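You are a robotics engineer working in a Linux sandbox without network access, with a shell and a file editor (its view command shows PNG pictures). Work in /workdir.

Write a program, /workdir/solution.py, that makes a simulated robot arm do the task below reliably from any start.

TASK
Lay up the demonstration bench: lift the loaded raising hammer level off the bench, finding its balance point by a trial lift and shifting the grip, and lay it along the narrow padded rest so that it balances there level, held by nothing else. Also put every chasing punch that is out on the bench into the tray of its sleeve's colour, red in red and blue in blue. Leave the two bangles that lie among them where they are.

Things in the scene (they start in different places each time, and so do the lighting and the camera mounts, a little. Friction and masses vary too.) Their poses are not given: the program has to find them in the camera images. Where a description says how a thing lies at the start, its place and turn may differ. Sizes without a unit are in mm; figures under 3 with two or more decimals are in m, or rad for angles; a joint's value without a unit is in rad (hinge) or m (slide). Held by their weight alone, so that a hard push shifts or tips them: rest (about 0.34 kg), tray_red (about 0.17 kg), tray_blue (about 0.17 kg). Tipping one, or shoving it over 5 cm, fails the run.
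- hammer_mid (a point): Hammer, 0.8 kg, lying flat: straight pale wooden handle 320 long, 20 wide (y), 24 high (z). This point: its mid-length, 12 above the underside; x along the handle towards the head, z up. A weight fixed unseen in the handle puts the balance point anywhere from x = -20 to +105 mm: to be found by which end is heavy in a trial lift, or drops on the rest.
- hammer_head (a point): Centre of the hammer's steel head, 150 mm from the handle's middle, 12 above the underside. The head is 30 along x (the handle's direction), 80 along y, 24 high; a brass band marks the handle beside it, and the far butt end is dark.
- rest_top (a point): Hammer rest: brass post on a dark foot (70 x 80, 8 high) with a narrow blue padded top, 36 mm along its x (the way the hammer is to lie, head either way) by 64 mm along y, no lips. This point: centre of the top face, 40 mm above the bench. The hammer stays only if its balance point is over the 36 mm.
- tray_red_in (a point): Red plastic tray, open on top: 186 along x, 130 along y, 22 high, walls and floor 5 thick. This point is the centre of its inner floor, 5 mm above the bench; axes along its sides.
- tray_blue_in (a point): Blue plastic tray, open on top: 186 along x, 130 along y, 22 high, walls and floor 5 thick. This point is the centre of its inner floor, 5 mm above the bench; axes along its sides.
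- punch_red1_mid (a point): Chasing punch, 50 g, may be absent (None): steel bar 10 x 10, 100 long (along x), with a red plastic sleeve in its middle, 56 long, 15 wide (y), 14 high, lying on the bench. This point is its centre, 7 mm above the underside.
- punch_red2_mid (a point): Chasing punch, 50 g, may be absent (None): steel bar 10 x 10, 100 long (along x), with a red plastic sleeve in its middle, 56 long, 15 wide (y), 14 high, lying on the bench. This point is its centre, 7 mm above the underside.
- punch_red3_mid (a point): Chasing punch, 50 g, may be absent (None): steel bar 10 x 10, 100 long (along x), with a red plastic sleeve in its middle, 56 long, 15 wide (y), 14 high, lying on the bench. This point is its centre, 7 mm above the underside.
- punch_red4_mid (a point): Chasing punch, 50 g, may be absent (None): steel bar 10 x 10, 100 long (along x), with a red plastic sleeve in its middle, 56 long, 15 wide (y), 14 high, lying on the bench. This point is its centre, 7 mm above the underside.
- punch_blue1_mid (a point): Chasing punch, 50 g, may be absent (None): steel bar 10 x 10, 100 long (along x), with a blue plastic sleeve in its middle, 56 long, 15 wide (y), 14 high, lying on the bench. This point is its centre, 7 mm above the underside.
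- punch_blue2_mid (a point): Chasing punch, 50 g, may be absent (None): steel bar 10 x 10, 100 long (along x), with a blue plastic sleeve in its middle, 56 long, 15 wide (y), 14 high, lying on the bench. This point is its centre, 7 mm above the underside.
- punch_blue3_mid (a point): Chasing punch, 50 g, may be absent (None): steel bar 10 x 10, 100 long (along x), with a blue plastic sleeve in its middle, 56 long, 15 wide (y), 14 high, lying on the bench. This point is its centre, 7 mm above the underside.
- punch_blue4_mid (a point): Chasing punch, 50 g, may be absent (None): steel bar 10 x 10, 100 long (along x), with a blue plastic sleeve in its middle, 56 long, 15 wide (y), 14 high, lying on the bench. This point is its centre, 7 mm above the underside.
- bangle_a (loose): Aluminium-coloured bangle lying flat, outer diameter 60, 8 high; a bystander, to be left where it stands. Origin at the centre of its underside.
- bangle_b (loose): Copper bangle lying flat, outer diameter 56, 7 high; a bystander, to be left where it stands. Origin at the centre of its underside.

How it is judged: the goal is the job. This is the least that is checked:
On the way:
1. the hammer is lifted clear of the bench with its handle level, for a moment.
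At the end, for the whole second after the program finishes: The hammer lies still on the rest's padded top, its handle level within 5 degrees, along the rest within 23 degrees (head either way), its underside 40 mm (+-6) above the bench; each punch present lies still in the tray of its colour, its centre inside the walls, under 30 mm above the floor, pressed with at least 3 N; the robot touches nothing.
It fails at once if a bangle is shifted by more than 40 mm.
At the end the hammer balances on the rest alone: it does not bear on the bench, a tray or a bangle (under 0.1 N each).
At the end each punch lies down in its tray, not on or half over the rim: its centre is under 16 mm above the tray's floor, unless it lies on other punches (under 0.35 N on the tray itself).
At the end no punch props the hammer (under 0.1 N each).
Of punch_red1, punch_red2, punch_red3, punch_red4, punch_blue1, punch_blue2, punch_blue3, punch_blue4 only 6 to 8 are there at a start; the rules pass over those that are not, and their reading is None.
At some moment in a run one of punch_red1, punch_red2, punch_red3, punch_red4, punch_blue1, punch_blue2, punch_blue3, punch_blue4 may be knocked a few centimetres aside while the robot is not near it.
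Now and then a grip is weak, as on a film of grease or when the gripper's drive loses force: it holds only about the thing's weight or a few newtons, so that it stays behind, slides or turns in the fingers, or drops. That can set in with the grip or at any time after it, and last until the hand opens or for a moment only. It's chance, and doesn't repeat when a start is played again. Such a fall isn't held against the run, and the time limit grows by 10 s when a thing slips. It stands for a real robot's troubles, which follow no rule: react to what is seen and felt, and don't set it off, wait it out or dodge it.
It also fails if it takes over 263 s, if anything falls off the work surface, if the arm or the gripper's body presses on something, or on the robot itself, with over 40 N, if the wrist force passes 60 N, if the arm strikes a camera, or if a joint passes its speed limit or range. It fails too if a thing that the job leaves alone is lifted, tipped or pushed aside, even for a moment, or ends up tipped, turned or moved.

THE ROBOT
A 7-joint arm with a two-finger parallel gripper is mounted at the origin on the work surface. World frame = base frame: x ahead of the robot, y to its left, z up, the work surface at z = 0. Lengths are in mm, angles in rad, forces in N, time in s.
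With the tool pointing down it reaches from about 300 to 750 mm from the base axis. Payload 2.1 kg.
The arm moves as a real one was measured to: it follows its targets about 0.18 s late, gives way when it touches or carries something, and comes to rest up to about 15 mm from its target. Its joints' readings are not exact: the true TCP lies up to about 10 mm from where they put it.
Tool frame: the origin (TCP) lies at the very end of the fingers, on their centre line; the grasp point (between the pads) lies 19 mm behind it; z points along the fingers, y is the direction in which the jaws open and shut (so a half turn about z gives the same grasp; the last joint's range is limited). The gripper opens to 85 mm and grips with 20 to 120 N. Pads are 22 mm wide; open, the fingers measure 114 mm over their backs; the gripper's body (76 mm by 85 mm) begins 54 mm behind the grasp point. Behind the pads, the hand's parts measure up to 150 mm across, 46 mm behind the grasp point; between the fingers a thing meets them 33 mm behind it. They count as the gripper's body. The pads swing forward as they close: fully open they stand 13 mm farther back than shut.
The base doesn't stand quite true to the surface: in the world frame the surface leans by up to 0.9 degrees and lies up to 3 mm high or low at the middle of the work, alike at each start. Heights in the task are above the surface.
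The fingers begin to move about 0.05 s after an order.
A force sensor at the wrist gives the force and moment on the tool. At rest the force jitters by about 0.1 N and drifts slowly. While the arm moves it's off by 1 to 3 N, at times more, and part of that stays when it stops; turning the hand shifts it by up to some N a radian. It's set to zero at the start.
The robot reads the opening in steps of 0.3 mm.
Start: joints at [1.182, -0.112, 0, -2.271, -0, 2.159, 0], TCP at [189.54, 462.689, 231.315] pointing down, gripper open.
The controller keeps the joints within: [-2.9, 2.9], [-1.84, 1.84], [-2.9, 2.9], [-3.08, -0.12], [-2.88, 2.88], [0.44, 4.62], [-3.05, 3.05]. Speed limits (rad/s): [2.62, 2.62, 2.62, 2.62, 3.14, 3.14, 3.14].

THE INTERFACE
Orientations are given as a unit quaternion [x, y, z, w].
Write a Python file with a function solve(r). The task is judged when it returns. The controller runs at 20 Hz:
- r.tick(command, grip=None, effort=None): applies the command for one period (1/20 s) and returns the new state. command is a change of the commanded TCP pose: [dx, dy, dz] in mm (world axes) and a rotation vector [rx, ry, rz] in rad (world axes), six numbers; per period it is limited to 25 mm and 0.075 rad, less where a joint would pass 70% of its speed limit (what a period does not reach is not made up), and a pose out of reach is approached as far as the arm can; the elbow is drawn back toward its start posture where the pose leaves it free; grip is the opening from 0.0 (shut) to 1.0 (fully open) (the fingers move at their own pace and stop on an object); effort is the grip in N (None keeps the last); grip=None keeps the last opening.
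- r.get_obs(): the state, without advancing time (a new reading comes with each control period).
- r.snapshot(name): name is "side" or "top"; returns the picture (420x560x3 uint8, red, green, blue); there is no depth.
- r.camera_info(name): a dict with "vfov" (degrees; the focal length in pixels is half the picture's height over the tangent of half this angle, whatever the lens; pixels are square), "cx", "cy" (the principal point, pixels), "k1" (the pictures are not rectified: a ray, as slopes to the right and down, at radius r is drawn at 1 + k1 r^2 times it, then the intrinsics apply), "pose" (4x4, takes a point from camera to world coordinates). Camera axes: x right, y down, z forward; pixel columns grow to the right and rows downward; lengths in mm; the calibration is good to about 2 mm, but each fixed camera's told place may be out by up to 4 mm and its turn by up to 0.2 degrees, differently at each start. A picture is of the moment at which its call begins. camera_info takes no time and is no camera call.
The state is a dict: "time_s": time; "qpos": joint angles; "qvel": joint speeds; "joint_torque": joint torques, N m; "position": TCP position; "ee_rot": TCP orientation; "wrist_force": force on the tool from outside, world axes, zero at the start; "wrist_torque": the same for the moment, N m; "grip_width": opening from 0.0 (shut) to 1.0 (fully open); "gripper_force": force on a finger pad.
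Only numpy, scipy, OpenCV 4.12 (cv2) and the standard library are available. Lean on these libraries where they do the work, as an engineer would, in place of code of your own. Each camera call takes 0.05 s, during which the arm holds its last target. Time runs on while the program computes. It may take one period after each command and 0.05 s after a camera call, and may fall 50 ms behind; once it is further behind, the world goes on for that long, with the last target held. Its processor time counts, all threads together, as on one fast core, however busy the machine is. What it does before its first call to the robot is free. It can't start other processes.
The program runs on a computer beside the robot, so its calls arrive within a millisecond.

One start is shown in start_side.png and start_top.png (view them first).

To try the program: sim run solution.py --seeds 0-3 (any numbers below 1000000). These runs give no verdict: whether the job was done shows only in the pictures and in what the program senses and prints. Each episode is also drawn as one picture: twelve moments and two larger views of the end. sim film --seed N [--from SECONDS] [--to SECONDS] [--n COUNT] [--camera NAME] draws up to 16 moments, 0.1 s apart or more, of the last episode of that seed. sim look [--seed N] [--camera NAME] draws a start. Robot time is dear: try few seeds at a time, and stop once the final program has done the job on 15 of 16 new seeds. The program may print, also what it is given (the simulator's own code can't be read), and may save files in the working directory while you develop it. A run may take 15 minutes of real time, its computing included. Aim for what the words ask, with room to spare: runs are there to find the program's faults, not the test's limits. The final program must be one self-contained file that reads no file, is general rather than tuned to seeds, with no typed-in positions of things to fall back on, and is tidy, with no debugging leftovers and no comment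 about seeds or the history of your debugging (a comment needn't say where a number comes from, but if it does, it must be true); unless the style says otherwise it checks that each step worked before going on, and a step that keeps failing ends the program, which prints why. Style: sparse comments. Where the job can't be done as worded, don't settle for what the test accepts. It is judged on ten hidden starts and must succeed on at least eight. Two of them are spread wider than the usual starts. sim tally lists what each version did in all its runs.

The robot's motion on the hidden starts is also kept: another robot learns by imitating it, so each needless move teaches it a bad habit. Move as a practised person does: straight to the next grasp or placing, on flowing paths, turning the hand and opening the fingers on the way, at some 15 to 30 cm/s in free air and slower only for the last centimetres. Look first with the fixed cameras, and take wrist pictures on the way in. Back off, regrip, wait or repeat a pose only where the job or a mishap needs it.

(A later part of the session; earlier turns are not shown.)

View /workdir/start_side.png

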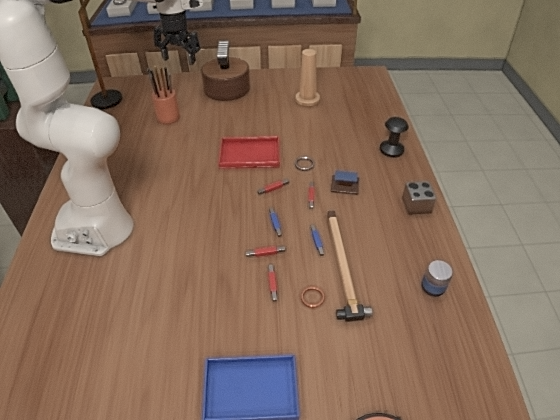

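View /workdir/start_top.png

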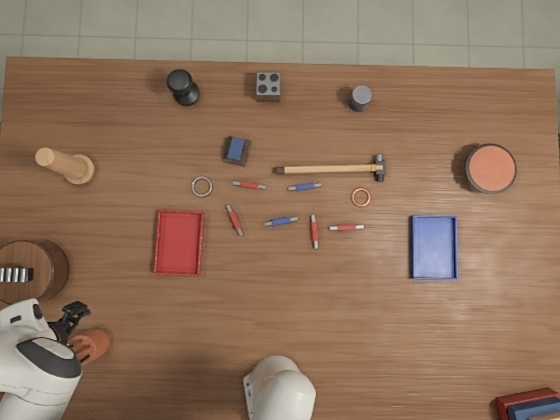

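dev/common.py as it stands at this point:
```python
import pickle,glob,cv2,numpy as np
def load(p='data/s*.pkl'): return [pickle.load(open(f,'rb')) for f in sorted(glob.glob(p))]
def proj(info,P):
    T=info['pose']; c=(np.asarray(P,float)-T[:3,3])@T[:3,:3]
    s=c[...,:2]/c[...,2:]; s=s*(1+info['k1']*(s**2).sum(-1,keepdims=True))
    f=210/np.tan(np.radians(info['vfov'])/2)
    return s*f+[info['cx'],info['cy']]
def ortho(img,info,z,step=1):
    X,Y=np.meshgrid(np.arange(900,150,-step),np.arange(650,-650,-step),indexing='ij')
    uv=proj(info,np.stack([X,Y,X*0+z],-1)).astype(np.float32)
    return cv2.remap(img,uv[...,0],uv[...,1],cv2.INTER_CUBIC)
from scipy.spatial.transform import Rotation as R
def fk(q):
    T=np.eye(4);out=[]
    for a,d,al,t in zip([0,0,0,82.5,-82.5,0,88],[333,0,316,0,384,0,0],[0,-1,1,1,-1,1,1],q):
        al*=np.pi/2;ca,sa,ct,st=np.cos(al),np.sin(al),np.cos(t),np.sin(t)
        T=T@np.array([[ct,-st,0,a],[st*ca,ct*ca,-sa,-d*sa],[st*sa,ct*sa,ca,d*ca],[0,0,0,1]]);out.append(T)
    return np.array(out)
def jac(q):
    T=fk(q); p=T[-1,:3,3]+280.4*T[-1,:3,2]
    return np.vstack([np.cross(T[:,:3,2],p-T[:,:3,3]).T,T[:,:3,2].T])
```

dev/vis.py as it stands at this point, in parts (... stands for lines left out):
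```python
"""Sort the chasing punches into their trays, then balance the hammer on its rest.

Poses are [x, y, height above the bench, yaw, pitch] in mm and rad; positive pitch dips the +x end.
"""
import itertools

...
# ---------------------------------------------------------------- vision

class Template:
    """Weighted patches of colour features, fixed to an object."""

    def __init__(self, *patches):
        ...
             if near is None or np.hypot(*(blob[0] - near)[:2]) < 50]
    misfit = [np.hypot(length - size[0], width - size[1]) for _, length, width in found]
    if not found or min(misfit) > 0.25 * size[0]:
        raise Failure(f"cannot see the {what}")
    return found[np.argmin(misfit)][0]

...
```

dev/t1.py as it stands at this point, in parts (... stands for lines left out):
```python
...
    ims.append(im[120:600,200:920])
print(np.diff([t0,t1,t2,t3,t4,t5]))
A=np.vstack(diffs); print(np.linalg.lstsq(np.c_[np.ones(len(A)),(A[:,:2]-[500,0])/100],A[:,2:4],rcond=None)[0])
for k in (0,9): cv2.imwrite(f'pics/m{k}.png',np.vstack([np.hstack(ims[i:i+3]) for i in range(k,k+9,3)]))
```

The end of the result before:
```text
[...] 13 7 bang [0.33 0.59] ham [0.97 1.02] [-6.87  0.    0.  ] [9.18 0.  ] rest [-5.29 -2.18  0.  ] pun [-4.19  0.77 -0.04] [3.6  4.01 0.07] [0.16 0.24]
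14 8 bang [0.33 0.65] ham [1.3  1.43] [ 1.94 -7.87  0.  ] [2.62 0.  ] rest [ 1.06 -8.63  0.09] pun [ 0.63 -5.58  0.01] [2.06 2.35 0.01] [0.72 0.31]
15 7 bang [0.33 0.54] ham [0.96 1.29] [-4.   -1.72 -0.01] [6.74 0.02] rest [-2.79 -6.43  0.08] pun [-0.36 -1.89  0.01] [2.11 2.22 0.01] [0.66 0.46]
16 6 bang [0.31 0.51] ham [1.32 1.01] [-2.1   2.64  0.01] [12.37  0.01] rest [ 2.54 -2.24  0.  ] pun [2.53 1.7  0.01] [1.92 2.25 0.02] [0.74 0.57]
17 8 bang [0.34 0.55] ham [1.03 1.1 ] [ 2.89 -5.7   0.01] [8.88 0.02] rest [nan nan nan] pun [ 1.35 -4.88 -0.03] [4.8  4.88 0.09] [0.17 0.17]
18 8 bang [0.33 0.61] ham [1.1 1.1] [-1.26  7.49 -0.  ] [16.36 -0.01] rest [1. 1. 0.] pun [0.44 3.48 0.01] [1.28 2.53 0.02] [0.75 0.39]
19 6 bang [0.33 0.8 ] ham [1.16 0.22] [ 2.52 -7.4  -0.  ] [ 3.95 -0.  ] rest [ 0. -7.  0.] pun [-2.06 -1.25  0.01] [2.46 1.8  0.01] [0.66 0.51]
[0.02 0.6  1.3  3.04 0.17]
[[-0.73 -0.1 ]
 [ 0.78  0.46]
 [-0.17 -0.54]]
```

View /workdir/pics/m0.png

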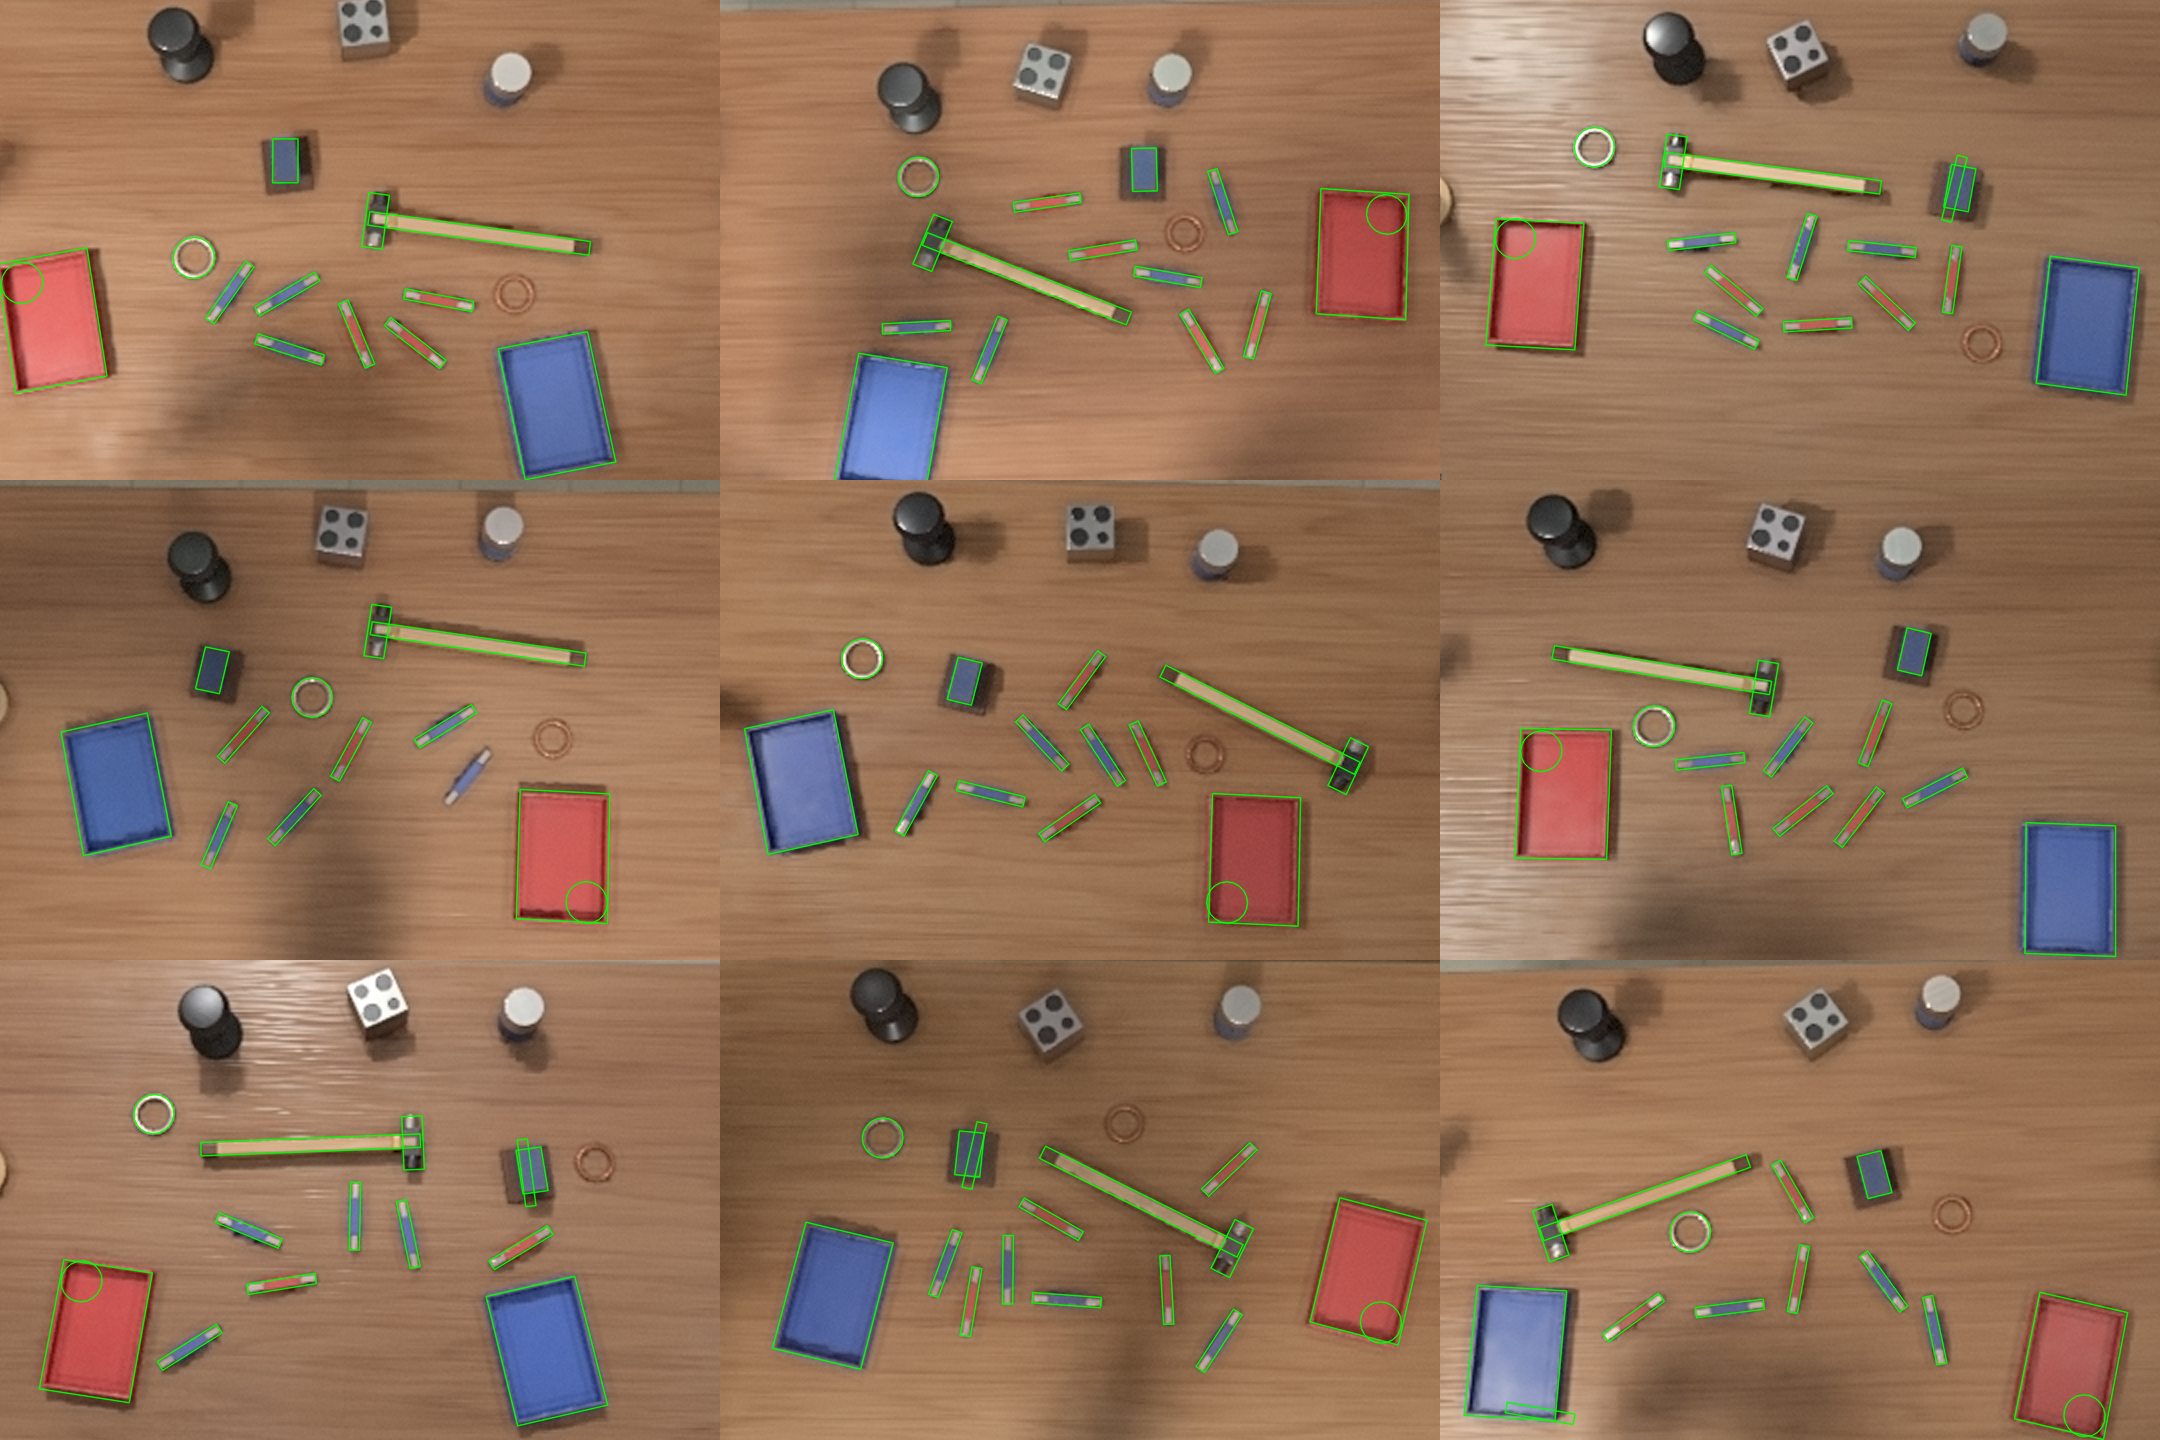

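```bash
cd /workdir; cat > solution.py <<'E'
"""Sort the chasing punches into their trays, then balance the hammer on its rest.

Poses are [x, y, height above the bench, yaw, pitch] in mm and rad; positive pitch dips the +x end.
"""
import itertools
from dataclasses import dataclass

import cv2
import numpy as np
from scipy.spatial.transform import Rotation

cv2.setNumThreads(1)

DT, LAG = 0.05, 0.2
CRUISE, TURN_RATE = 280.0, 1.15
TRAVEL_HEIGHT = 80.0
FULL_OPENING, FINGER, PAD = 85.0, 12.0, 22.0
SENSOR_TO_TCP = 280.0
TRAY_FLOOR, REST_HEIGHT = 5.0, 40.0
BALANCE_RANGE = (-20.0, 105.0)
HAMMER_WEIGHT = 7.85
X_RANGE, Y_RANGE = (170, 860), (-620, 620)

# Arm calibration: TCP reading minus place on the bench, linear in (1, x - 500, y).
READING_ERROR = np.array([[5.5, 0.0, -2.3], [0.0, 0.0, 0.003], [0.0, 0.0, -0.002]])

RED, BLUE, LIGHT, STEEL = range(4)
NAMES = {RED: "red", BLUE: "blue"}
UP = np.array([0, 0, 1.0, 0, 0])


class Failure(Exception):
    pass


# ---------------------------------------------------------------- geometry

def wrap(angle, period=np.pi):
    return (angle + period / 2) % period - period / 2


def distance(a, b):
    return np.hypot(a[0] - b[0], a[1] - b[1])


def to_world(poses, points):
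    x, y, z, yaw, pitch = np.moveaxis(np.asarray(poses, np.float32)[..., None, :], -1, 0)
    a, b, c = np.asarray(points, np.float32).T
    a, c = a * np.cos(pitch) + c * np.sin(pitch), c * np.cos(pitch) - a * np.sin(pitch)
    return np.stack([x + a * np.cos(yaw) - b * np.sin(yaw), y + a * np.sin(yaw) + b * np.cos(yaw), z + c], -1)


def to_local(pose, points):
    c, s = np.cos(pose[3]), np.sin(pose[3])
    return (np.asarray(points)[..., :2] - pose[:2]) @ np.array([[c, -s], [s, c]])


def shifted(pose, along, across=0.0, up=0.0):
    return np.r_[to_world(pose, [[along, across, up]])[0], pose[3:]]


def at_height(pose, height):
    return np.r_[pose[:2], height, pose[3:]]


def spun(points, yaws):
    """Every point at every yaw, as level poses."""
    poses = np.zeros((len(points), len(yaws), 5))
    poses[..., :3], poses[..., 3] = points[:, None], yaws
    return poses


def mirrored(*values):
    return [s * v for v in values for s in (-1, 1)]


def grid(xs, ys, z=0.0):
    return np.array([(x, y, z) for x in xs for y in ys], float)


def ring(radius, count=20):
    angle = np.arange(count) * 2 * np.pi / count
    return radius * np.c_[np.cos(angle), np.sin(angle), 0 * angle]


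def outline(length, width, z=0.0):
    xs, ys = (np.linspace(-s / 2, s / 2, int(s / 4) + 2) for s in (length, width))
    return np.vstack([grid(xs, ys[[0, -1]], z), grid(xs[[0, -1]], ys, z)])


PUNCH_SHAPE = np.vstack([outline(100, 10, 5), outline(56, 15, 7)])
HAMMER_SHAPE = np.vstack([outline(320, 20, 12), outline(30, 80, 12) + [150, 0, 0]])
TRAY_SHAPE = np.vstack([outline(186, 130, 11), outline(176, 120, 11)])
REST_SHAPE = np.vstack([outline(70, 80, -32), outline(60, 88)])


# ---------------------------------------------------------------- vision

class Template:
    """Weighted patches of colour features, fixed to an object."""

    def __init__(self, *patches):
        self.points = np.vstack([points for points, _ in patches])
        self.weights = np.vstack([np.tile([w.get(c, 0) / len(points) for c in range(4)], (len(points), 1))
                                  for points, w in patches]).astype(np.float32)


def loose_punch(colour, gain):
    return Template((grid(range(-24, 25, 8), (-4, 0, 4)), {colour: gain}),
                    (grid(range(-24, 25, 8), mirrored(13)), {colour: -gain}),
                    (grid(mirrored(34, 40, 46), (-2, 2)), {STEEL: 0.5, LIGHT: 0.3}),
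                    (grid(mirrored(36, 44), mirrored(12)), {STEEL: -0.3, LIGHT: -0.2}),
                    (grid(mirrored(56), (-2, 2)), {STEEL: -0.2, LIGHT: -0.1}))


def bangle(radius, channel, gain):
    return Template((ring(radius), {channel: gain}), (ring(radius - 11), {channel: -gain / 2}),
                    (ring(radius + 11), {channel: -gain / 2}))


PUNCH = {RED: loose_punch(RED, 4), BLUE: loose_punch(BLUE, 2.2)}
BANGLES = [(bangle(27, STEEL, 1), STEEL, 30), (bangle(25, RED, 10), RED, 28)]
HAMMER = Template((grid(range(-125, 120, 20), (-6, 0, 6), 10), {LIGHT: 1.2, RED: -6}),
                  (grid(range(-125, 120, 20), mirrored(17), 6), {LIGHT: -1.2, RED: 6}),
                  (grid((142, 150, 158), mirrored(17, 25, 33), 6), {STEEL: 0.4, LIGHT: -0.2}),
                  (grid((127, 173), mirrored(22, 32), 4), {STEEL: -0.4, LIGHT: 0.2}),
                  (grid((-153, -146, -141), (-4, 4), 10), {LIGHT: -0.25}),
                  (grid((-134, -128), (-4, 4), 10), {LIGHT: 0.25}))


class Camera:
    STEP = 3

    def __init__(self, robot, name):
        self.robot, self.name = robot, name
        info = robot.camera_info(name)
        self.rotation = info["pose"][:3, :3].astype(np.float32)
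        self.origin = info["pose"][:3, 3].astype(np.float32)
        self.focal = float(210 / np.tan(np.radians(info["vfov"]) / 2))
        self.cx, self.cy, self.k1 = float(info["cx"]), float(info["cy"]), float(info["k1"])
        self.features, self.plans = None, {}

    def shift(self, xy):
        self.origin[:2] += xy
        self.plans.clear()

    def project(self, points):
        local = ((points - self.origin).reshape(-1, 3) @ self.rotation).reshape(points.shape)
        u, v = local[..., 0] / local[..., 2], local[..., 1] / local[..., 2]
        scale = self.focal * (1 + self.k1 * (u * u + v * v))
        return u * scale + self.cx, v * scale + self.cy

    def capture(self):
        """Take a picture and turn it into features; red and blue are relative to the bench's hue."""
        image = self.robot.snapshot(self.name)
        r, g, b = cv2.split(image.astype(np.float32))
        total = r + g + b + 20
        red, blue = (r - 2 * g + b) / total, (b - r) / total
        steel = np.maximum(1 - 4 * cv2.magnitude(1.5 * red, blue + 0.02), 0)
        around = cv2.resize(cv2.medianBlur(image[::4, ::4, 1].copy(), 7), g.shape[::-1])
        light = np.clip(np.log((g + 10) / (around + np.float32(10))), -0.4, 0.4)
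        red -= np.median(red[::8, ::8]) + np.maximum(blue, 0) / 2
        self.features = cv2.merge([red, blue - np.median(blue[::8, ::8]), light, steel])

    def sample(self, points):
        return cv2.remap(self.features, *self.project(points), cv2.INTER_LINEAR)

    def score(self, template, poses):
        samples = self.sample(to_world(poses.reshape(-1, 5), template.points))
        return (samples.reshape(len(samples), -1) @ template.weights.ravel()).reshape(poses.shape[:-1])

    def plan_view(self, height):
        if height not in self.plans:
            x, y = np.meshgrid(np.arange(*X_RANGE, self.STEP), np.arange(*Y_RANGE, self.STEP), indexing="ij")
            points = np.dstack([x, y, np.full(x.shape, height)]).astype(np.float32)
            self.plans[height] = points, self.project(points)
        points, pixels = self.plans[height]
        return points, cv2.remap(self.features, *pixels, cv2.INTER_LINEAR)


def peaks(response, level, count, window=7):
    """Indices of the strongest local maxima."""
    rows, columns = np.nonzero((response > level) & (response == cv2.dilate(response, np.ones((window, window)))))
    order = np.argsort(-response[rows, columns])[:count]
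    return rows[order], columns[order]


def refine(cameras, template, pose, steps, rounds=8):
    """Pattern search for the best match near a pose; a step of zero keeps that coordinate."""
    moves = np.array(list(itertools.product(*[(0, -s, s) if s else (0,) for s in steps])), float)
    for _ in range(rounds):
        scores = sum(camera.score(template, pose + moves) for camera in cameras) / len(cameras)
        best = np.argmax(scores)
        pose = pose + moves[best]
        moves *= 0.8 if best else 0.5
    return pose, scores[best]


def find_rectangle(camera, colour, levels, height, size, what):
    """Pose, x along the length, of the coloured patch that comes closest to the given size."""
    points, view = camera.plan_view(height)
    found = []
    for level in levels:
        mask = cv2.morphologyEx(np.uint8(view[..., colour] > level), cv2.MORPH_OPEN, np.ones((7, 7)))
        for edge in cv2.findContours(mask, cv2.RETR_EXTERNAL, cv2.CHAIN_APPROX_NONE)[0]:
            centre, sides, angle = cv2.minAreaRect(points[edge[:, 0, 1], edge[:, 0, 0], :2].copy())
            yaw = wrap(np.radians(angle + 90 * (sides[1] > sides[0])))
            found.append((distance(np.sort(sides)[::-1] + camera.STEP, size), np.r_[centre, height, yaw, 0]))
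    misfit, pose = min(found, key=lambda f: f[0], default=(np.inf, None))
    if misfit > 0.25 * size[0]:
        raise Failure(f"cannot see the {what}")
    return pose


def find_rest(camera):
    pose = find_rectangle(camera, BLUE, (0.18, 0.22, 0.26, 0.3, 0.34), 38, (64, 36), "rest")
    inside, outside = {BLUE: 1}, {BLUE: -1}
    pad = Template((outline(60, 32), inside), (outline(68, 40), outside))
    pose, _ = refine([camera], pad, pose, (2, 2, 0, 0.05, 0))
    return np.r_[pose[:2], REST_HEIGHT, pose[3] + np.pi / 2, 0]


def find_bangle(camera, template, channel, taken):
    """Best ring that stands out nearly all the way round, away from the places already taken."""
    points, view = camera.plan_view(7)
    kernel = np.zeros((31, 31), np.float32)
    cells = np.round(template.points[:, :2] / camera.STEP).astype(int) + 15
    np.add.at(kernel, tuple(cells.T), template.weights[:, channel])
    response = cv2.filter2D(view[..., channel].copy(), -1, kernel)
    places = [p for p in points[peaks(response, 0, 60)] if not taken(p)]
    poses = spun(np.array(places), [0])[:, 0]
    samples = camera.sample(to_world(poses, template.points))[..., channel].reshape(len(poses), 3, -1)
    ridge = np.percentile(samples[:, 0] - samples[:, 1:].max(1), 25, axis=1)
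    return refine([camera], template, poses[np.argmax(ridge)], (2, 2, 0, 0, 0))[0]


def find_hammer(camera):
    points, view = camera.plan_view(12)
    steel = view[..., STEEL] * (0.6 - view[..., LIGHT])
    heads = points[peaks(cv2.GaussianBlur(steel, (0, 0), 4) - cv2.GaussianBlur(steel, (0, 0), 10), 0.02, 25)]
    poses = spun(np.concatenate([heads + offset for offset in [0, *ring(10, 4)]]), np.radians(np.arange(0, 360, 4)))
    poses[..., :2] -= 150 * np.dstack([np.cos(poses[..., 3]), np.sin(poses[..., 3])])
    best = np.argsort(-camera.score(HAMMER, poses).ravel())[:6]
    return max((refine([camera], HAMMER, pose, (5, 5, 0, 0.03, 0), 10) for pose in poses.reshape(-1, 5)[best]),
               key=lambda match: match[1])


def find_punches(camera, colour):
    """Punches that stand out from what they lie on, as (pose, score)."""
    points, view = camera.plan_view(7)
    sleeve = cv2.morphologyEx(view[..., colour].copy(), cv2.MORPH_TOPHAT, np.ones((9, 9)))
    places = points[peaks(cv2.GaussianBlur(sleeve, (0, 0), 2.5), 0.03 if colour == RED else 0.07, 20, 5)]
    if not len(places):
        return []
    poses = spun(places, np.radians(np.arange(0, 180, 12)))
    scores = camera.score(PUNCH[colour], poses)
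    found = []
    for i in np.argsort(-scores.max(1)):
        pose = poses[i, np.argmax(scores[i])]
        claimed = any(np.all(np.abs(to_local(other, pose)) < (50, 10)) for other, _ in found)
        if scores[i].max() > 0.3 and not claimed:
            pose, score = refine([camera], PUNCH[colour], pose, (3, 3, 0, 0.07, 0))
            if score > 0.42:
                found.append((pose, score))
    return found


# ---------------------------------------------------------------- motion

def hand_rotation(pose):
    return Rotation.from_euler("ZYX", [pose[3], pose[4], np.pi])


def reading_error(position):
    return np.array([1, position[0] - 500, position[1]]) @ READING_ERROR


def eased(time, duration):
    """Share of a stroke done: cosine ramps with a steady speed between them."""
    ramp = min(0.55, duration / 2)
    time = min(max(time, 0), duration)
    if time > duration / 2:
        return 1 - eased(duration - time, duration)
    rising = min(time, ramp)
    return ((rising - ramp / np.pi * np.sin(np.pi * rising / ramp)) / 2 + time - rising) / (duration - ramp)


def stroke_time(length, turn=0.0, speed=CRUISE):
    steady = max(length / speed, abs(turn) / TURN_RATE)
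    return steady + 0.55 if steady > 0.55 else max(2 * np.sqrt(0.55 * steady), 0.3)


class Arm:
    """Follows a sum of overlapping strokes, trimming out the arm's sag and friction."""

    def __init__(self, robot):
        self.robot = robot
        self.obs = robot.get_obs()
        self.sent = self.obs["position"].copy(), Rotation.from_quat(self.obs["ee_rot"])
        self.goal = np.r_[self.sent[0] - reading_error(self.sent[0]), self.sent[1].as_euler("ZYX")[0], 0]
        self.reference = self.goal.copy()
        self.history = [self.reference] * 6
        self.strokes, self.clock = [], 0.0
        self.trim, self.error = np.zeros(6), np.zeros(6)
        self.opening, self.effort = FULL_OPENING, 40.0
        self.forces = [0.0] * 8

    @property
    def pose(self):
        yaw, pitch, _ = Rotation.from_quat(self.obs["ee_rot"]).as_euler("ZYX")
        position = self.obs["position"] - reading_error(self.obs["position"])
        return np.r_[position, self.reference[3] + wrap(yaw - self.reference[3], 2 * np.pi), pitch]

    @property
    def width(self):
        return self.obs["grip_width"] * FULL_OPENING

    @property
    def push(self):
        """Upward force on the hand."""
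        return self.forces[-1]

    def wrist_angle(self, pose):
        """Where the last joint will stand, near enough, with the hand at this pose."""
        return np.arctan2(pose[1], pose[0]) - pose[3]

    def stroke(self, change, duration, delay=0.0):
        self.strokes.append((change, self.clock + delay, duration))
        self.goal = self.goal + change

    def remaining(self):
        return max((start + duration - self.clock for _, start, duration in self.strokes), default=0.0)

    def tick(self, trimming=True):
        now = self.robot.get_obs()["time_s"]
        for _ in range(min(round((now - self.obs["time_s"]) / DT), 6)):
            self.history = self.history[1:] + [self.reference]
        self.clock += DT
        self.reference = self.goal - sum(change * (1 - eased(self.clock - start, duration))
                                         for change, start, duration in self.strokes)
        self.strokes = [s for s in self.strokes if s[1] + s[2] > self.clock]
        position = self.reference[:3] + reading_error(self.reference) + self.trim[:3]
        rotation = Rotation.from_rotvec(self.trim[3:]) * hand_rotation(self.reference)
        move, turn = position - self.sent[0], (rotation * self.sent[1].inv()).as_rotvec()
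        move, turn = move * 24 / max(np.linalg.norm(move), 24), turn * 0.072 / max(np.linalg.norm(turn), 0.072)
        self.sent = self.sent[0] + move, Rotation.from_rotvec(turn) * self.sent[1]
        self.obs = self.robot.tick(np.r_[move, turn], grip=self.opening / FULL_OPENING, effort=self.effort)
        self.forces = self.forces[1:] + [self.obs["wrist_force"][2]]
        self.history = self.history[1:] + [self.reference]
        expected = np.mean(self.history[:3], 0)
        twist = (hand_rotation(expected) * Rotation.from_quat(self.obs["ee_rot"]).inv()).as_rotvec()
        self.error = np.r_[expected[:3] - self.pose[:3], twist]
        if trimming:
            speed = np.linalg.norm((self.history[-1] - self.history[0])[:4] * [1, 1, 1, 200]) / (5 * DT)
            self.trim += 0.16 / (1 + (speed / 110) ** 2) * self.error
            self.trim = np.clip(self.trim, [-30] * 3 + [-0.15] * 3, [30] * 3 + [0.15] * 3)

    def run(self, leave=0.0, stop=None):
        """Play the strokes until `leave` seconds of them are left; False if stopped early."""
        while self.remaining() > leave + 1e-6:
            self.tick()
            if stop and stop():
                return False
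        return True

    def halt(self):
        self.strokes, self.goal = [], self.reference.copy()

    def yield_to_contact(self):
        self.strokes, self.goal = [], at_height(self.reference, self.pose[2])
        self.history = [self.goal] * 6

    def settle(self, stop=None, tolerance=1.5):
        for i in range(16):
            self.tick()
            if stop and stop():
                return False
            if i >= 2 and np.linalg.norm(self.goal[:3] - self.pose[:3]) < tolerance:
                break
        return True

    def set_off(self, target, height=TRAVEL_HEIGHT, speed=CRUISE):
        """Queue a rise to the given height, blended into a traverse to above the target."""
        rise = height - self.goal[2]
        across = at_height(target - self.goal, 0)
        duration = stroke_time(np.hypot(*across[:2]), across[3], speed)
        if rise >= 0:
            self.stroke(rise * UP, stroke_time(rise, speed=speed))
            self.stroke(across, duration, min(0.3, rise / 200))
        else:
            self.stroke(across, duration)
            self.stroke(rise * UP, max(0.75 * duration, stroke_time(-rise)), 0.25 * duration)

    def descend(self, target, stop=None, limit=12.0):
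        """Come down on the target, slowly at the end; False if stopped or blocked on the way."""
        across = at_height(target - self.goal, 0)
        aim = stroke_time(np.hypot(*across[:2]), across[3])
        delay = max(aim - 0.45, 0)
        self.stroke(across, aim)
        drop = self.goal[2] - target[2]
        slow = min(drop, 24)
        if drop > slow:
            duration = stroke_time(drop - slow)
            self.stroke((slow - drop) * UP, duration, delay)
            delay += duration - 0.3
        self.stroke(-slow * UP, 0.3 + abs(slow) / 55, delay)
        free = np.median(self.forces)

        def interrupted():
            return self.push - free > limit or (stop and stop())

        if self.run(stop=interrupted):
            return interrupted
        self.yield_to_contact()
        return None

    def reach(self, target):
        blocked = self.descend(target)
        if blocked and self.settle(blocked):
            return True
        self.yield_to_contact()
        return False

    def press_down(self, force, floor):
        """Creep down until the upward force reaches `force`; False if it does not above the floor."""
        while self.push < force and self.pose[2] > floor and self.goal[2] > floor - 12:
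            self.goal = self.goal - 1.1 * UP
            self.tick(trimming=False)
        touched = self.push >= force
        self.goal = at_height(self.goal, max(self.goal[2], self.pose[2] - 3))
        return touched

    def grip(self, opening, effort=None):
        self.opening, self.effort = opening, effort or self.effort
        self.tick(trimming=False)

    def wait_for_fingers(self):
        for i in range(20):
            before = self.width
            self.tick(trimming=False)
            if i and abs(self.width - before) < 0.4:
                break

    def wrench(self, ticks=6):
        """Mean upward force, and mean moment about the TCP in N mm."""
        readings = []
        for _ in range(ticks):
            self.tick(trimming=False)
            lever = SENSOR_TO_TCP * Rotation.from_quat(self.obs["ee_rot"]).apply([0, 0, 1])
            moment = 1000 * self.obs["wrist_torque"] - np.cross(lever, [0, 0, self.push])
            readings.append(np.r_[self.push, moment])
        return np.mean(readings, 0)

    def hides(self, camera, points):
        """Which points the arm, taken as a chain of balls, hides from the camera."""
        frame, joints = np.eye(4), []
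        for a, d, twist, angle in zip((0, 0, 0, 82.5, -82.5, 0, 88), (333, 0, 316, 0, 384, 0, 0),
                                      (0, -1, 1, 1, -1, 1, 1), self.obs["qpos"]):
            link = np.eye(4)
            link[:3, :3] = Rotation.from_euler("XZ", [twist * np.pi / 2, angle]).as_matrix()
            link[:3, 3] = [a, 0, 0] + d * link[:3, 2]
            frame = frame @ link
            joints.append(frame[:3, 3])
        tip, back = self.obs["position"], -frame[:3, 2]
        knots = [np.r_[joint, 90] for joint in joints[1:]]
        knots += [np.r_[tip + length * back, radius] for length, radius in ((190, 85), (75, 62), (10, 28))]
        balls = np.vstack([np.linspace(a, b, 6) for a, b in zip(knots, knots[1:])])
        rays = points - camera.origin
        rays /= np.linalg.norm(rays, axis=-1, keepdims=True)
        miss = np.linalg.norm(np.cross(balls[:, :3] - camera.origin, rays[:, None]), axis=-1)
        return (miss < balls[:, 3]).any(1)


# ---------------------------------------------------------------- the job

@dataclass(eq=False)
class Punch:
    colour: int
    pose: np.ndarray
    state: str = "out"  # out, held, lost, placed or stowed (seen in its tray)
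    tries: int = 0


class Job:
    def __init__(self, robot):
        self.arm = Arm(robot)
        self.top, self.side = Camera(robot, "top"), Camera(robot, "side")
        self.top.capture()
        self.side.capture()
        top = self.top
        self.trays = {colour: find_rectangle(top, colour, levels, 11, (188, 135), f"{NAMES[colour]} tray")
                      for colour, levels in ((RED, (0.07, 0.11, 0.15)), (BLUE, (0.2, 0.27, 0.34)))}
        self.rest = find_rest(top)
        self.hammer, score = find_hammer(top)
        if score < 0.6:
            raise Failure("cannot see the hammer")
        self.bangles = [(find_bangle(top, template, channel, self.tray_at), radius)
                        for template, channel, radius in BANGLES]
        self.punches = [Punch(colour, pose) for colour in NAMES for pose, _ in find_punches(top, colour)]
        self.align_cameras()

    def align_cameras(self):
        """Each camera's mount is a little out: meet between what the two report."""
        things = [(PUNCH[punch.colour], punch.pose) for punch in self.punches] + [(HAMMER, self.hammer)] * 2
        gaps = [refine([self.side], template, pose, (4, 4, 0, 0, 0), 10)[0] - pose for template, pose in things]
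        gap = np.median(gaps, 0)[:2]
        correction = gap * (0.5, 0.4)
        self.top.shift(correction)
        self.side.shift(correction - gap)
        for pose in [self.hammer, self.rest, *self.trays.values(), *(pose for pose, _ in self.bangles),
                     *(punch.pose for punch in self.punches)]:
            pose[:2] += correction

    def tray_at(self, point):
        return [tray for tray in self.trays.values() if np.all(np.abs(to_local(tray, point)) < (93, 65))]

    def sees(self, camera, pose, half_length=45):
        return not self.arm.hides(camera, to_world(pose, grid((-half_length, 0, half_length), [0]))).any()

    def look(self, camera):
        """Bring the punches that this camera can see up to date."""
        camera.capture()
        for colour in NAMES:
            unseen = [p for p in self.punches if p.colour == colour and p.state in ("out", "lost")]
            sightings = [pose for pose, _ in find_punches(camera, colour) if self.sees(camera, pose)] if unseen else []
            while sightings and unseen:
                i, punch = min(itertools.product(range(len(sightings)), unseen),
                               key=lambda pair: distance(sightings[pair[0]], pair[1].pose))
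                pose = sightings.pop(i)
                if camera is self.top or distance(pose, punch.pose) > 8 or punch.state == "lost":
                    punch.pose, punch.state = pose, "out"
                unseen.remove(punch)

    def obstacles(self, without):
        """Outline points of everything on the bench, z being the height of its top."""
        parts = [to_world(tray, TRAY_SHAPE) for tray in self.trays.values()] + [to_world(self.rest, REST_SHAPE)]
        parts += [to_world(at_height(pose, 8), ring(radius + 3, 48)) for pose, radius in self.bangles]
        parts += [to_world(p.pose, PUNCH_SHAPE) for p in self.punches
                  if p is not without and p.state not in ("held", "lost")]
        if without is not self.hammer:
            parts.append(to_world(self.hammer, HAMMER_SHAPE))
        return np.vstack(parts)

    @staticmethod
    def finger_room(pose, opening, obstacles):
        """Gap between the open fingers and the nearest thing that reaches their tips."""
        local = np.abs(to_local(pose, obstacles[obstacles[:, 2] > pose[2] - 2.5]))
        gaps = np.c_[local[:, 0] - PAD / 2, np.abs(local[:, 1] - (opening + FINGER) / 2) - FINGER / 2]
        return np.min(np.hypot(*np.maximum(gaps, 0).T) + np.minimum(gaps.max(1), 0), initial=50)

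    def nearest_turn(self, pose):
        """The same grasp, turned by half turns to suit the hand's present yaw."""
        options = [pose + [0, 0, 0, k * np.pi, 0] for k in range(-4, 5)]
        options = [p for p in options if abs(self.arm.wrist_angle(p)) < 2.55]
        best = min(options, key=lambda p: abs(p[3] - self.arm.goal[3]))
        best[4] *= np.cos(best[3] - pose[3])
        return best

    def plan_punch_grasp(self, punch):
        """The grasp along the sleeve, and the opening, that leave most room on both sides of the fingers."""
        obstacles = self.obstacles(punch)
        obstacles = obstacles[np.hypot(*to_local(punch.pose, obstacles).T) < 80]
        options = []
        for along, opening in itertools.product((0, -8, 8, -16, 16), (39, 35, 31, 27)):
            pose = shifted(punch.pose, along, up=-4)
            room = min((opening - 15) / 2, self.finger_room(pose, opening, obstacles))
            options.append((room - abs(along) / 8, pose, opening))
        room, pose, opening = max(options, key=lambda option: option[0])
        return room, self.nearest_turn(pose), opening

    def next_punch(self):
        def cost(punch):
            return distance(punch.pose, self.arm.goal) + 60 * max(7 - self.plan_punch_grasp(punch)[0], 0)

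        return min((p for p in self.punches if p.state == "out"), key=cost, default=None)

    def pick_punch(self, punch):
        arm = self.arm
        _, grasp, opening = self.plan_punch_grasp(punch)
        arm.set_off(grasp, min(TRAVEL_HEIGHT, 35 + distance(grasp, arm.goal)))
        arm.run(stop=lambda: arm.pose[2] > 30)
        arm.opening = opening
        arm.run(leave=0.8)
        for camera in (self.top, self.side):
            if self.sees(camera, punch.pose):
                self.look(camera)
                break
        _, grasp, arm.opening = self.plan_punch_grasp(punch)
        arm.run(leave=0.45)
        if not arm.reach(grasp):
            print(f"the way down to a {NAMES[punch.colour]} punch was blocked")
            return False
        arm.grip(0, 40)
        self.top.capture()
        arm.wait_for_fingers()
        return 9 < arm.width < 20

    def free_slot(self, punch):
        """Where to lay the punch: across the tray, in a row with the others."""
        tray = self.trays[punch.colour]
        count = sum(p.colour == punch.colour for p in self.punches)
        others = [to_world(p.pose, PUNCH_SHAPE) for p in self.punches if p.state in ("placed", "stowed")]
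        others = np.vstack(others + [np.zeros((0, 3))])
        xs = (np.arange(count) - (count - 1) / 2) * min(44, 108 / max(count - 1, 1))
        slots = [at_height(shifted(tray, x), TRAY_FLOOR + 7) + [0, 0, 0, np.pi / 2, 0] for x in xs]
        slots = [s for s in slots if np.abs(to_local(s, others)).__sub__((60, 24)).max(1).min(initial=1) > 0]
        return min(slots, key=lambda slot: distance(slot, self.arm.goal))

    def place_punch(self, punch):
        arm = self.arm
        held = arm.pose
        along = to_local(held, punch.pose)[0]
        slot = self.nearest_turn(self.free_slot(punch))
        release = shifted(slot, -along, up=held[2] - punch.pose[2])
        punch.state = "held"

        def dropped():
            return arm.width < 8

        arm.set_off(release)
        if arm.run(leave=0.45, stop=dropped):
            arm.descend(release + 3 * UP, stop=dropped)
        if dropped():
            arm.halt()
            print(f"a {NAMES[punch.colour]} punch slipped from the fingers")
            punch.pose, punch.state = at_height(shifted(held, along), 7), "out"
            return
        arm.press_down(np.median(arm.forces) + 3.5, release[2] - 4)
        arm.grip(24)
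        punch.pose, punch.state = slot, "placed"
        self.look(self.top)
        arm.wait_for_fingers()

    def sort_punches(self):
        while punch := self.next_punch():
            punch.tries += 1
            if punch.tries > 5:
                raise Failure(f"a {NAMES[punch.colour]} punch could not be put into its tray")
            if self.pick_punch(punch):
                self.place_punch(punch)

    def balance_hammer(self):
        arm = self.arm
        x = np.mean(BALANCE_RANGE)
        grasp = self.nearest_turn(shifted(self.hammer, x, up=-8))
        sign = np.cos(grasp[3] - self.hammer[3])
        arm.set_off(grasp)
        arm.run(stop=lambda: arm.pose[2] > 30)
        arm.opening = 44
        arm.run(leave=0.45)
        for attempt in range(4):
            arm.reach(grasp)
            empty = arm.wrench(4)
            arm.grip(0, 120)
            arm.wait_for_fingers()
            grasp = arm.goal.copy()
            arm.stroke(25 * UP, 0.7)
            arm.run()
            arm.settle()
            self.top.capture()
            self.side.capture()
            load = arm.wrench() - empty
            offset = (load[1:3] @ [-np.sin(grasp[3]), np.cos(grasp[3])]) / -load[0]
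            print("weigh", arm.obs["time_s"], load.round(1), offset, x, arm.width)
            if abs(offset) < 6:
                break
            arm.descend(grasp + 2 * UP)
            arm.press_down(empty[0] - 2, grasp[2] - 4)
            arm.grip(44)
            arm.wait_for_fingers()
            x += sign * offset
            grasp = shifted(grasp, offset)
            arm.set_off(grasp, 14)
            arm.run(leave=0.3)
        release = shifted(self.nearest_turn(self.rest), -offset, up=grasp[2])
        arm.set_off(release, 75, 220)
        arm.run(leave=0.4)
        arm.descend(release + 4 * UP)
        print(arm.press_down(np.median(arm.forces) + 6, release[2] - 8), arm.pose, release)
        arm.grip(50)
        arm.wait_for_fingers()
        arm.stroke(110 * UP, 1.0)
        arm.run()
        arm.settle()
        self.top.capture()
        self.side.capture()


def solve(r):
    try:
        job = Job(r)
        job.sort_punches()
        job.balance_hammer()
    except Failure as failure:
        print(f"stopped: {failure}")
E
cat > dev/t1.py <<'E'
import sys,time; sys.path.insert(0,'dev'); sys.path.insert(0,'.')
from common import *; from solution import *
class Fake:
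    def __init__(s,d): s.d=d
    def camera_info(s,n): return s.d[n+'_info']
    def snapshot(s,n): return s.d[n][0]
    def get_obs(s): return s.d['obs']
np.set_printoptions(precision=2,suppress=True,linewidth=200)
ims=[]
for i,d in enumerate(load()):
    t0=time.time(); j=Job(Fake(d)); t1=time.time(); top=j.top
    im=cv2.resize(d['top'][0][...,::-1],None,fx=2,fy=2,interpolation=cv2.INTER_CUBIC)
    for u,v in zip(*top.project(j.obstacles(None).astype(np.float32))): im[int(v*2+1),int(u*2+1)]=(0,255,0)
    j.look(top); t2=time.time()
    j.look(top); t3=time.time()
    print(i,len(j.punches),np.diff([t0,t1,t2,t3]),'min',min(s for c in NAMES for _,s in find_punches(top,c)).round(2),'side',sum(len(find_punches(j.side,c)) for c in NAMES),'room',np.sort([j.plan_punch_grasp(p)[0] for p in j.punches])[:3],'h',np.array([j.finger_room(shifted(j.hammer,x,up=-8),40,j.obstacles(j.hammer)) for x in (-20,42,105)]),j.rest[[0,1,3]])
    ims.append(im[120:600,200:920])
for k in (0,9): cv2.imwrite(f'pics/m{k}.png',np.vstack([np.hstack(ims[i:i+3]) for i in range(k,k+9,3)]))
E
OMP_NUM_THREADS=1 python3 dev/t1.py
```

View /workdir/pics/m9.png

```text
0 11 [1.09 0.11 0.11] min 0.43 side 15 room [ 9.85 11.   12.  ] h [26.09 50.   50.  ] [682.54 105.26   1.64]
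1 14 [0.75 0.12 0.09] min 0.45 side 18 room [7.4  8.02 8.1 ] h [10.99 10.91 14.31] [674.74 -89.     1.55]
2 12 [0.44 0.09 0.07] min 0.61 side 18 room [ 3.47  7.12 10.  ] h [35.46 50.   50.  ] [ 631.73 -199.92    1.44]
3 10 [0.43 0.08 0.06] min 0.46 side 7 room [ 9.15 10.34 12.  ] h [50. 50. 50.] [644.98 239.37   1.38]
4 9 [0.46 0.1  0.08] min 0.43 side 26 room [ 5.32 11.57 12.  ] h [11.91 50.   45.33] [626.2  172.1    1.36]
5 10 [0.4  0.08 0.06] min 0.49 side 15 room [ 5.36 10.74 11.  ] h [11.87 25.24 50.  ] [ 656.71 -163.56    1.36]
6 9 [0.4  0.1  0.07] min 0.5 side 13 room [10. 11. 12.] h [50.   23.04 34.22] [ 613.34 -215.81    1.72]
7 9 [0.46 0.09 0.07] min 0.45 side 17 room [ 8.06 10.   10.  ] h [14.31 11.06 13.57] [639.51 163.06   1.46]
8 9 [0.37 0.09 0.07] min 0.43 side 7 room [ 1.01 11.   12.  ] h [ 4.74 49.86 26.74] [ 606.11 -104.55    1.72]
9 12 [0.45 0.11 0.08] min 0.42 side 7 room [1.8  5.52 6.31] h [ 8.99  8.29 29.74] [692.99  91.13   1.67]
10 15 [0.4  0.1  0.07] min 0.49 side 10 room [3.9  4.7  5.53] h [6.91 7.71 8.54] [642.94  75.61   1.48]
11 10 [0.4  0.1  0.07] min 0.5 side 6 room [ 9.48 12.   12.  ] h [50. 50. 50.] [659.27 231.04   1.72]
12 14 [0.44 0.11 0.09] min 0.45 side 7 room [0.78 1.12 1.14] h [28.54 10.78  6.49] [ 679.92 -131.02    1.39]
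13 8 [0.37 0.07 0.05] min 0.44 side 14 room [11. 12. 12.] h [41.89 50.   47.76] [590.96 -82.81   1.36]
14 12 [0.46 0.1  0.07] min 0.43 side 14 room [0.61 8.   9.09] h [10.6  20.53 25.11] [ 631.93 -101.39    1.67]
15 8 [0.38 0.08 0.07] min 0.66 side 11 room [10.   10.92 11.  ] h [22.55 17.33 41.79] [701.03  86.68   1.5 ]
16 11 [0.43 0.1  0.08] min 0.45 side 6 room [0.65 5.42 5.49] h [8.18 8.55 8.37] [ 573.31 -263.17    1.77]
17 7 [0.52 0.09 0.06] min 0.63 side 17 room [10.   11.86 12.  ] h [17.17 27.89 47.25] [652.86 255.85   1.63]
18 12 [0.43 0.1  0.08] min 0.46 side 13 room [-0.04  0.94  2.19] h [16.79 15.21 12.92] [ 658.77 -141.16    1.59]
19 10 [0.42 0.08 0.07] min 0.48 side 8 room [ 6.01  7.71 11.14] h [31.67 14.14 50.  ] [ 669.89 -188.32    1.65]
```

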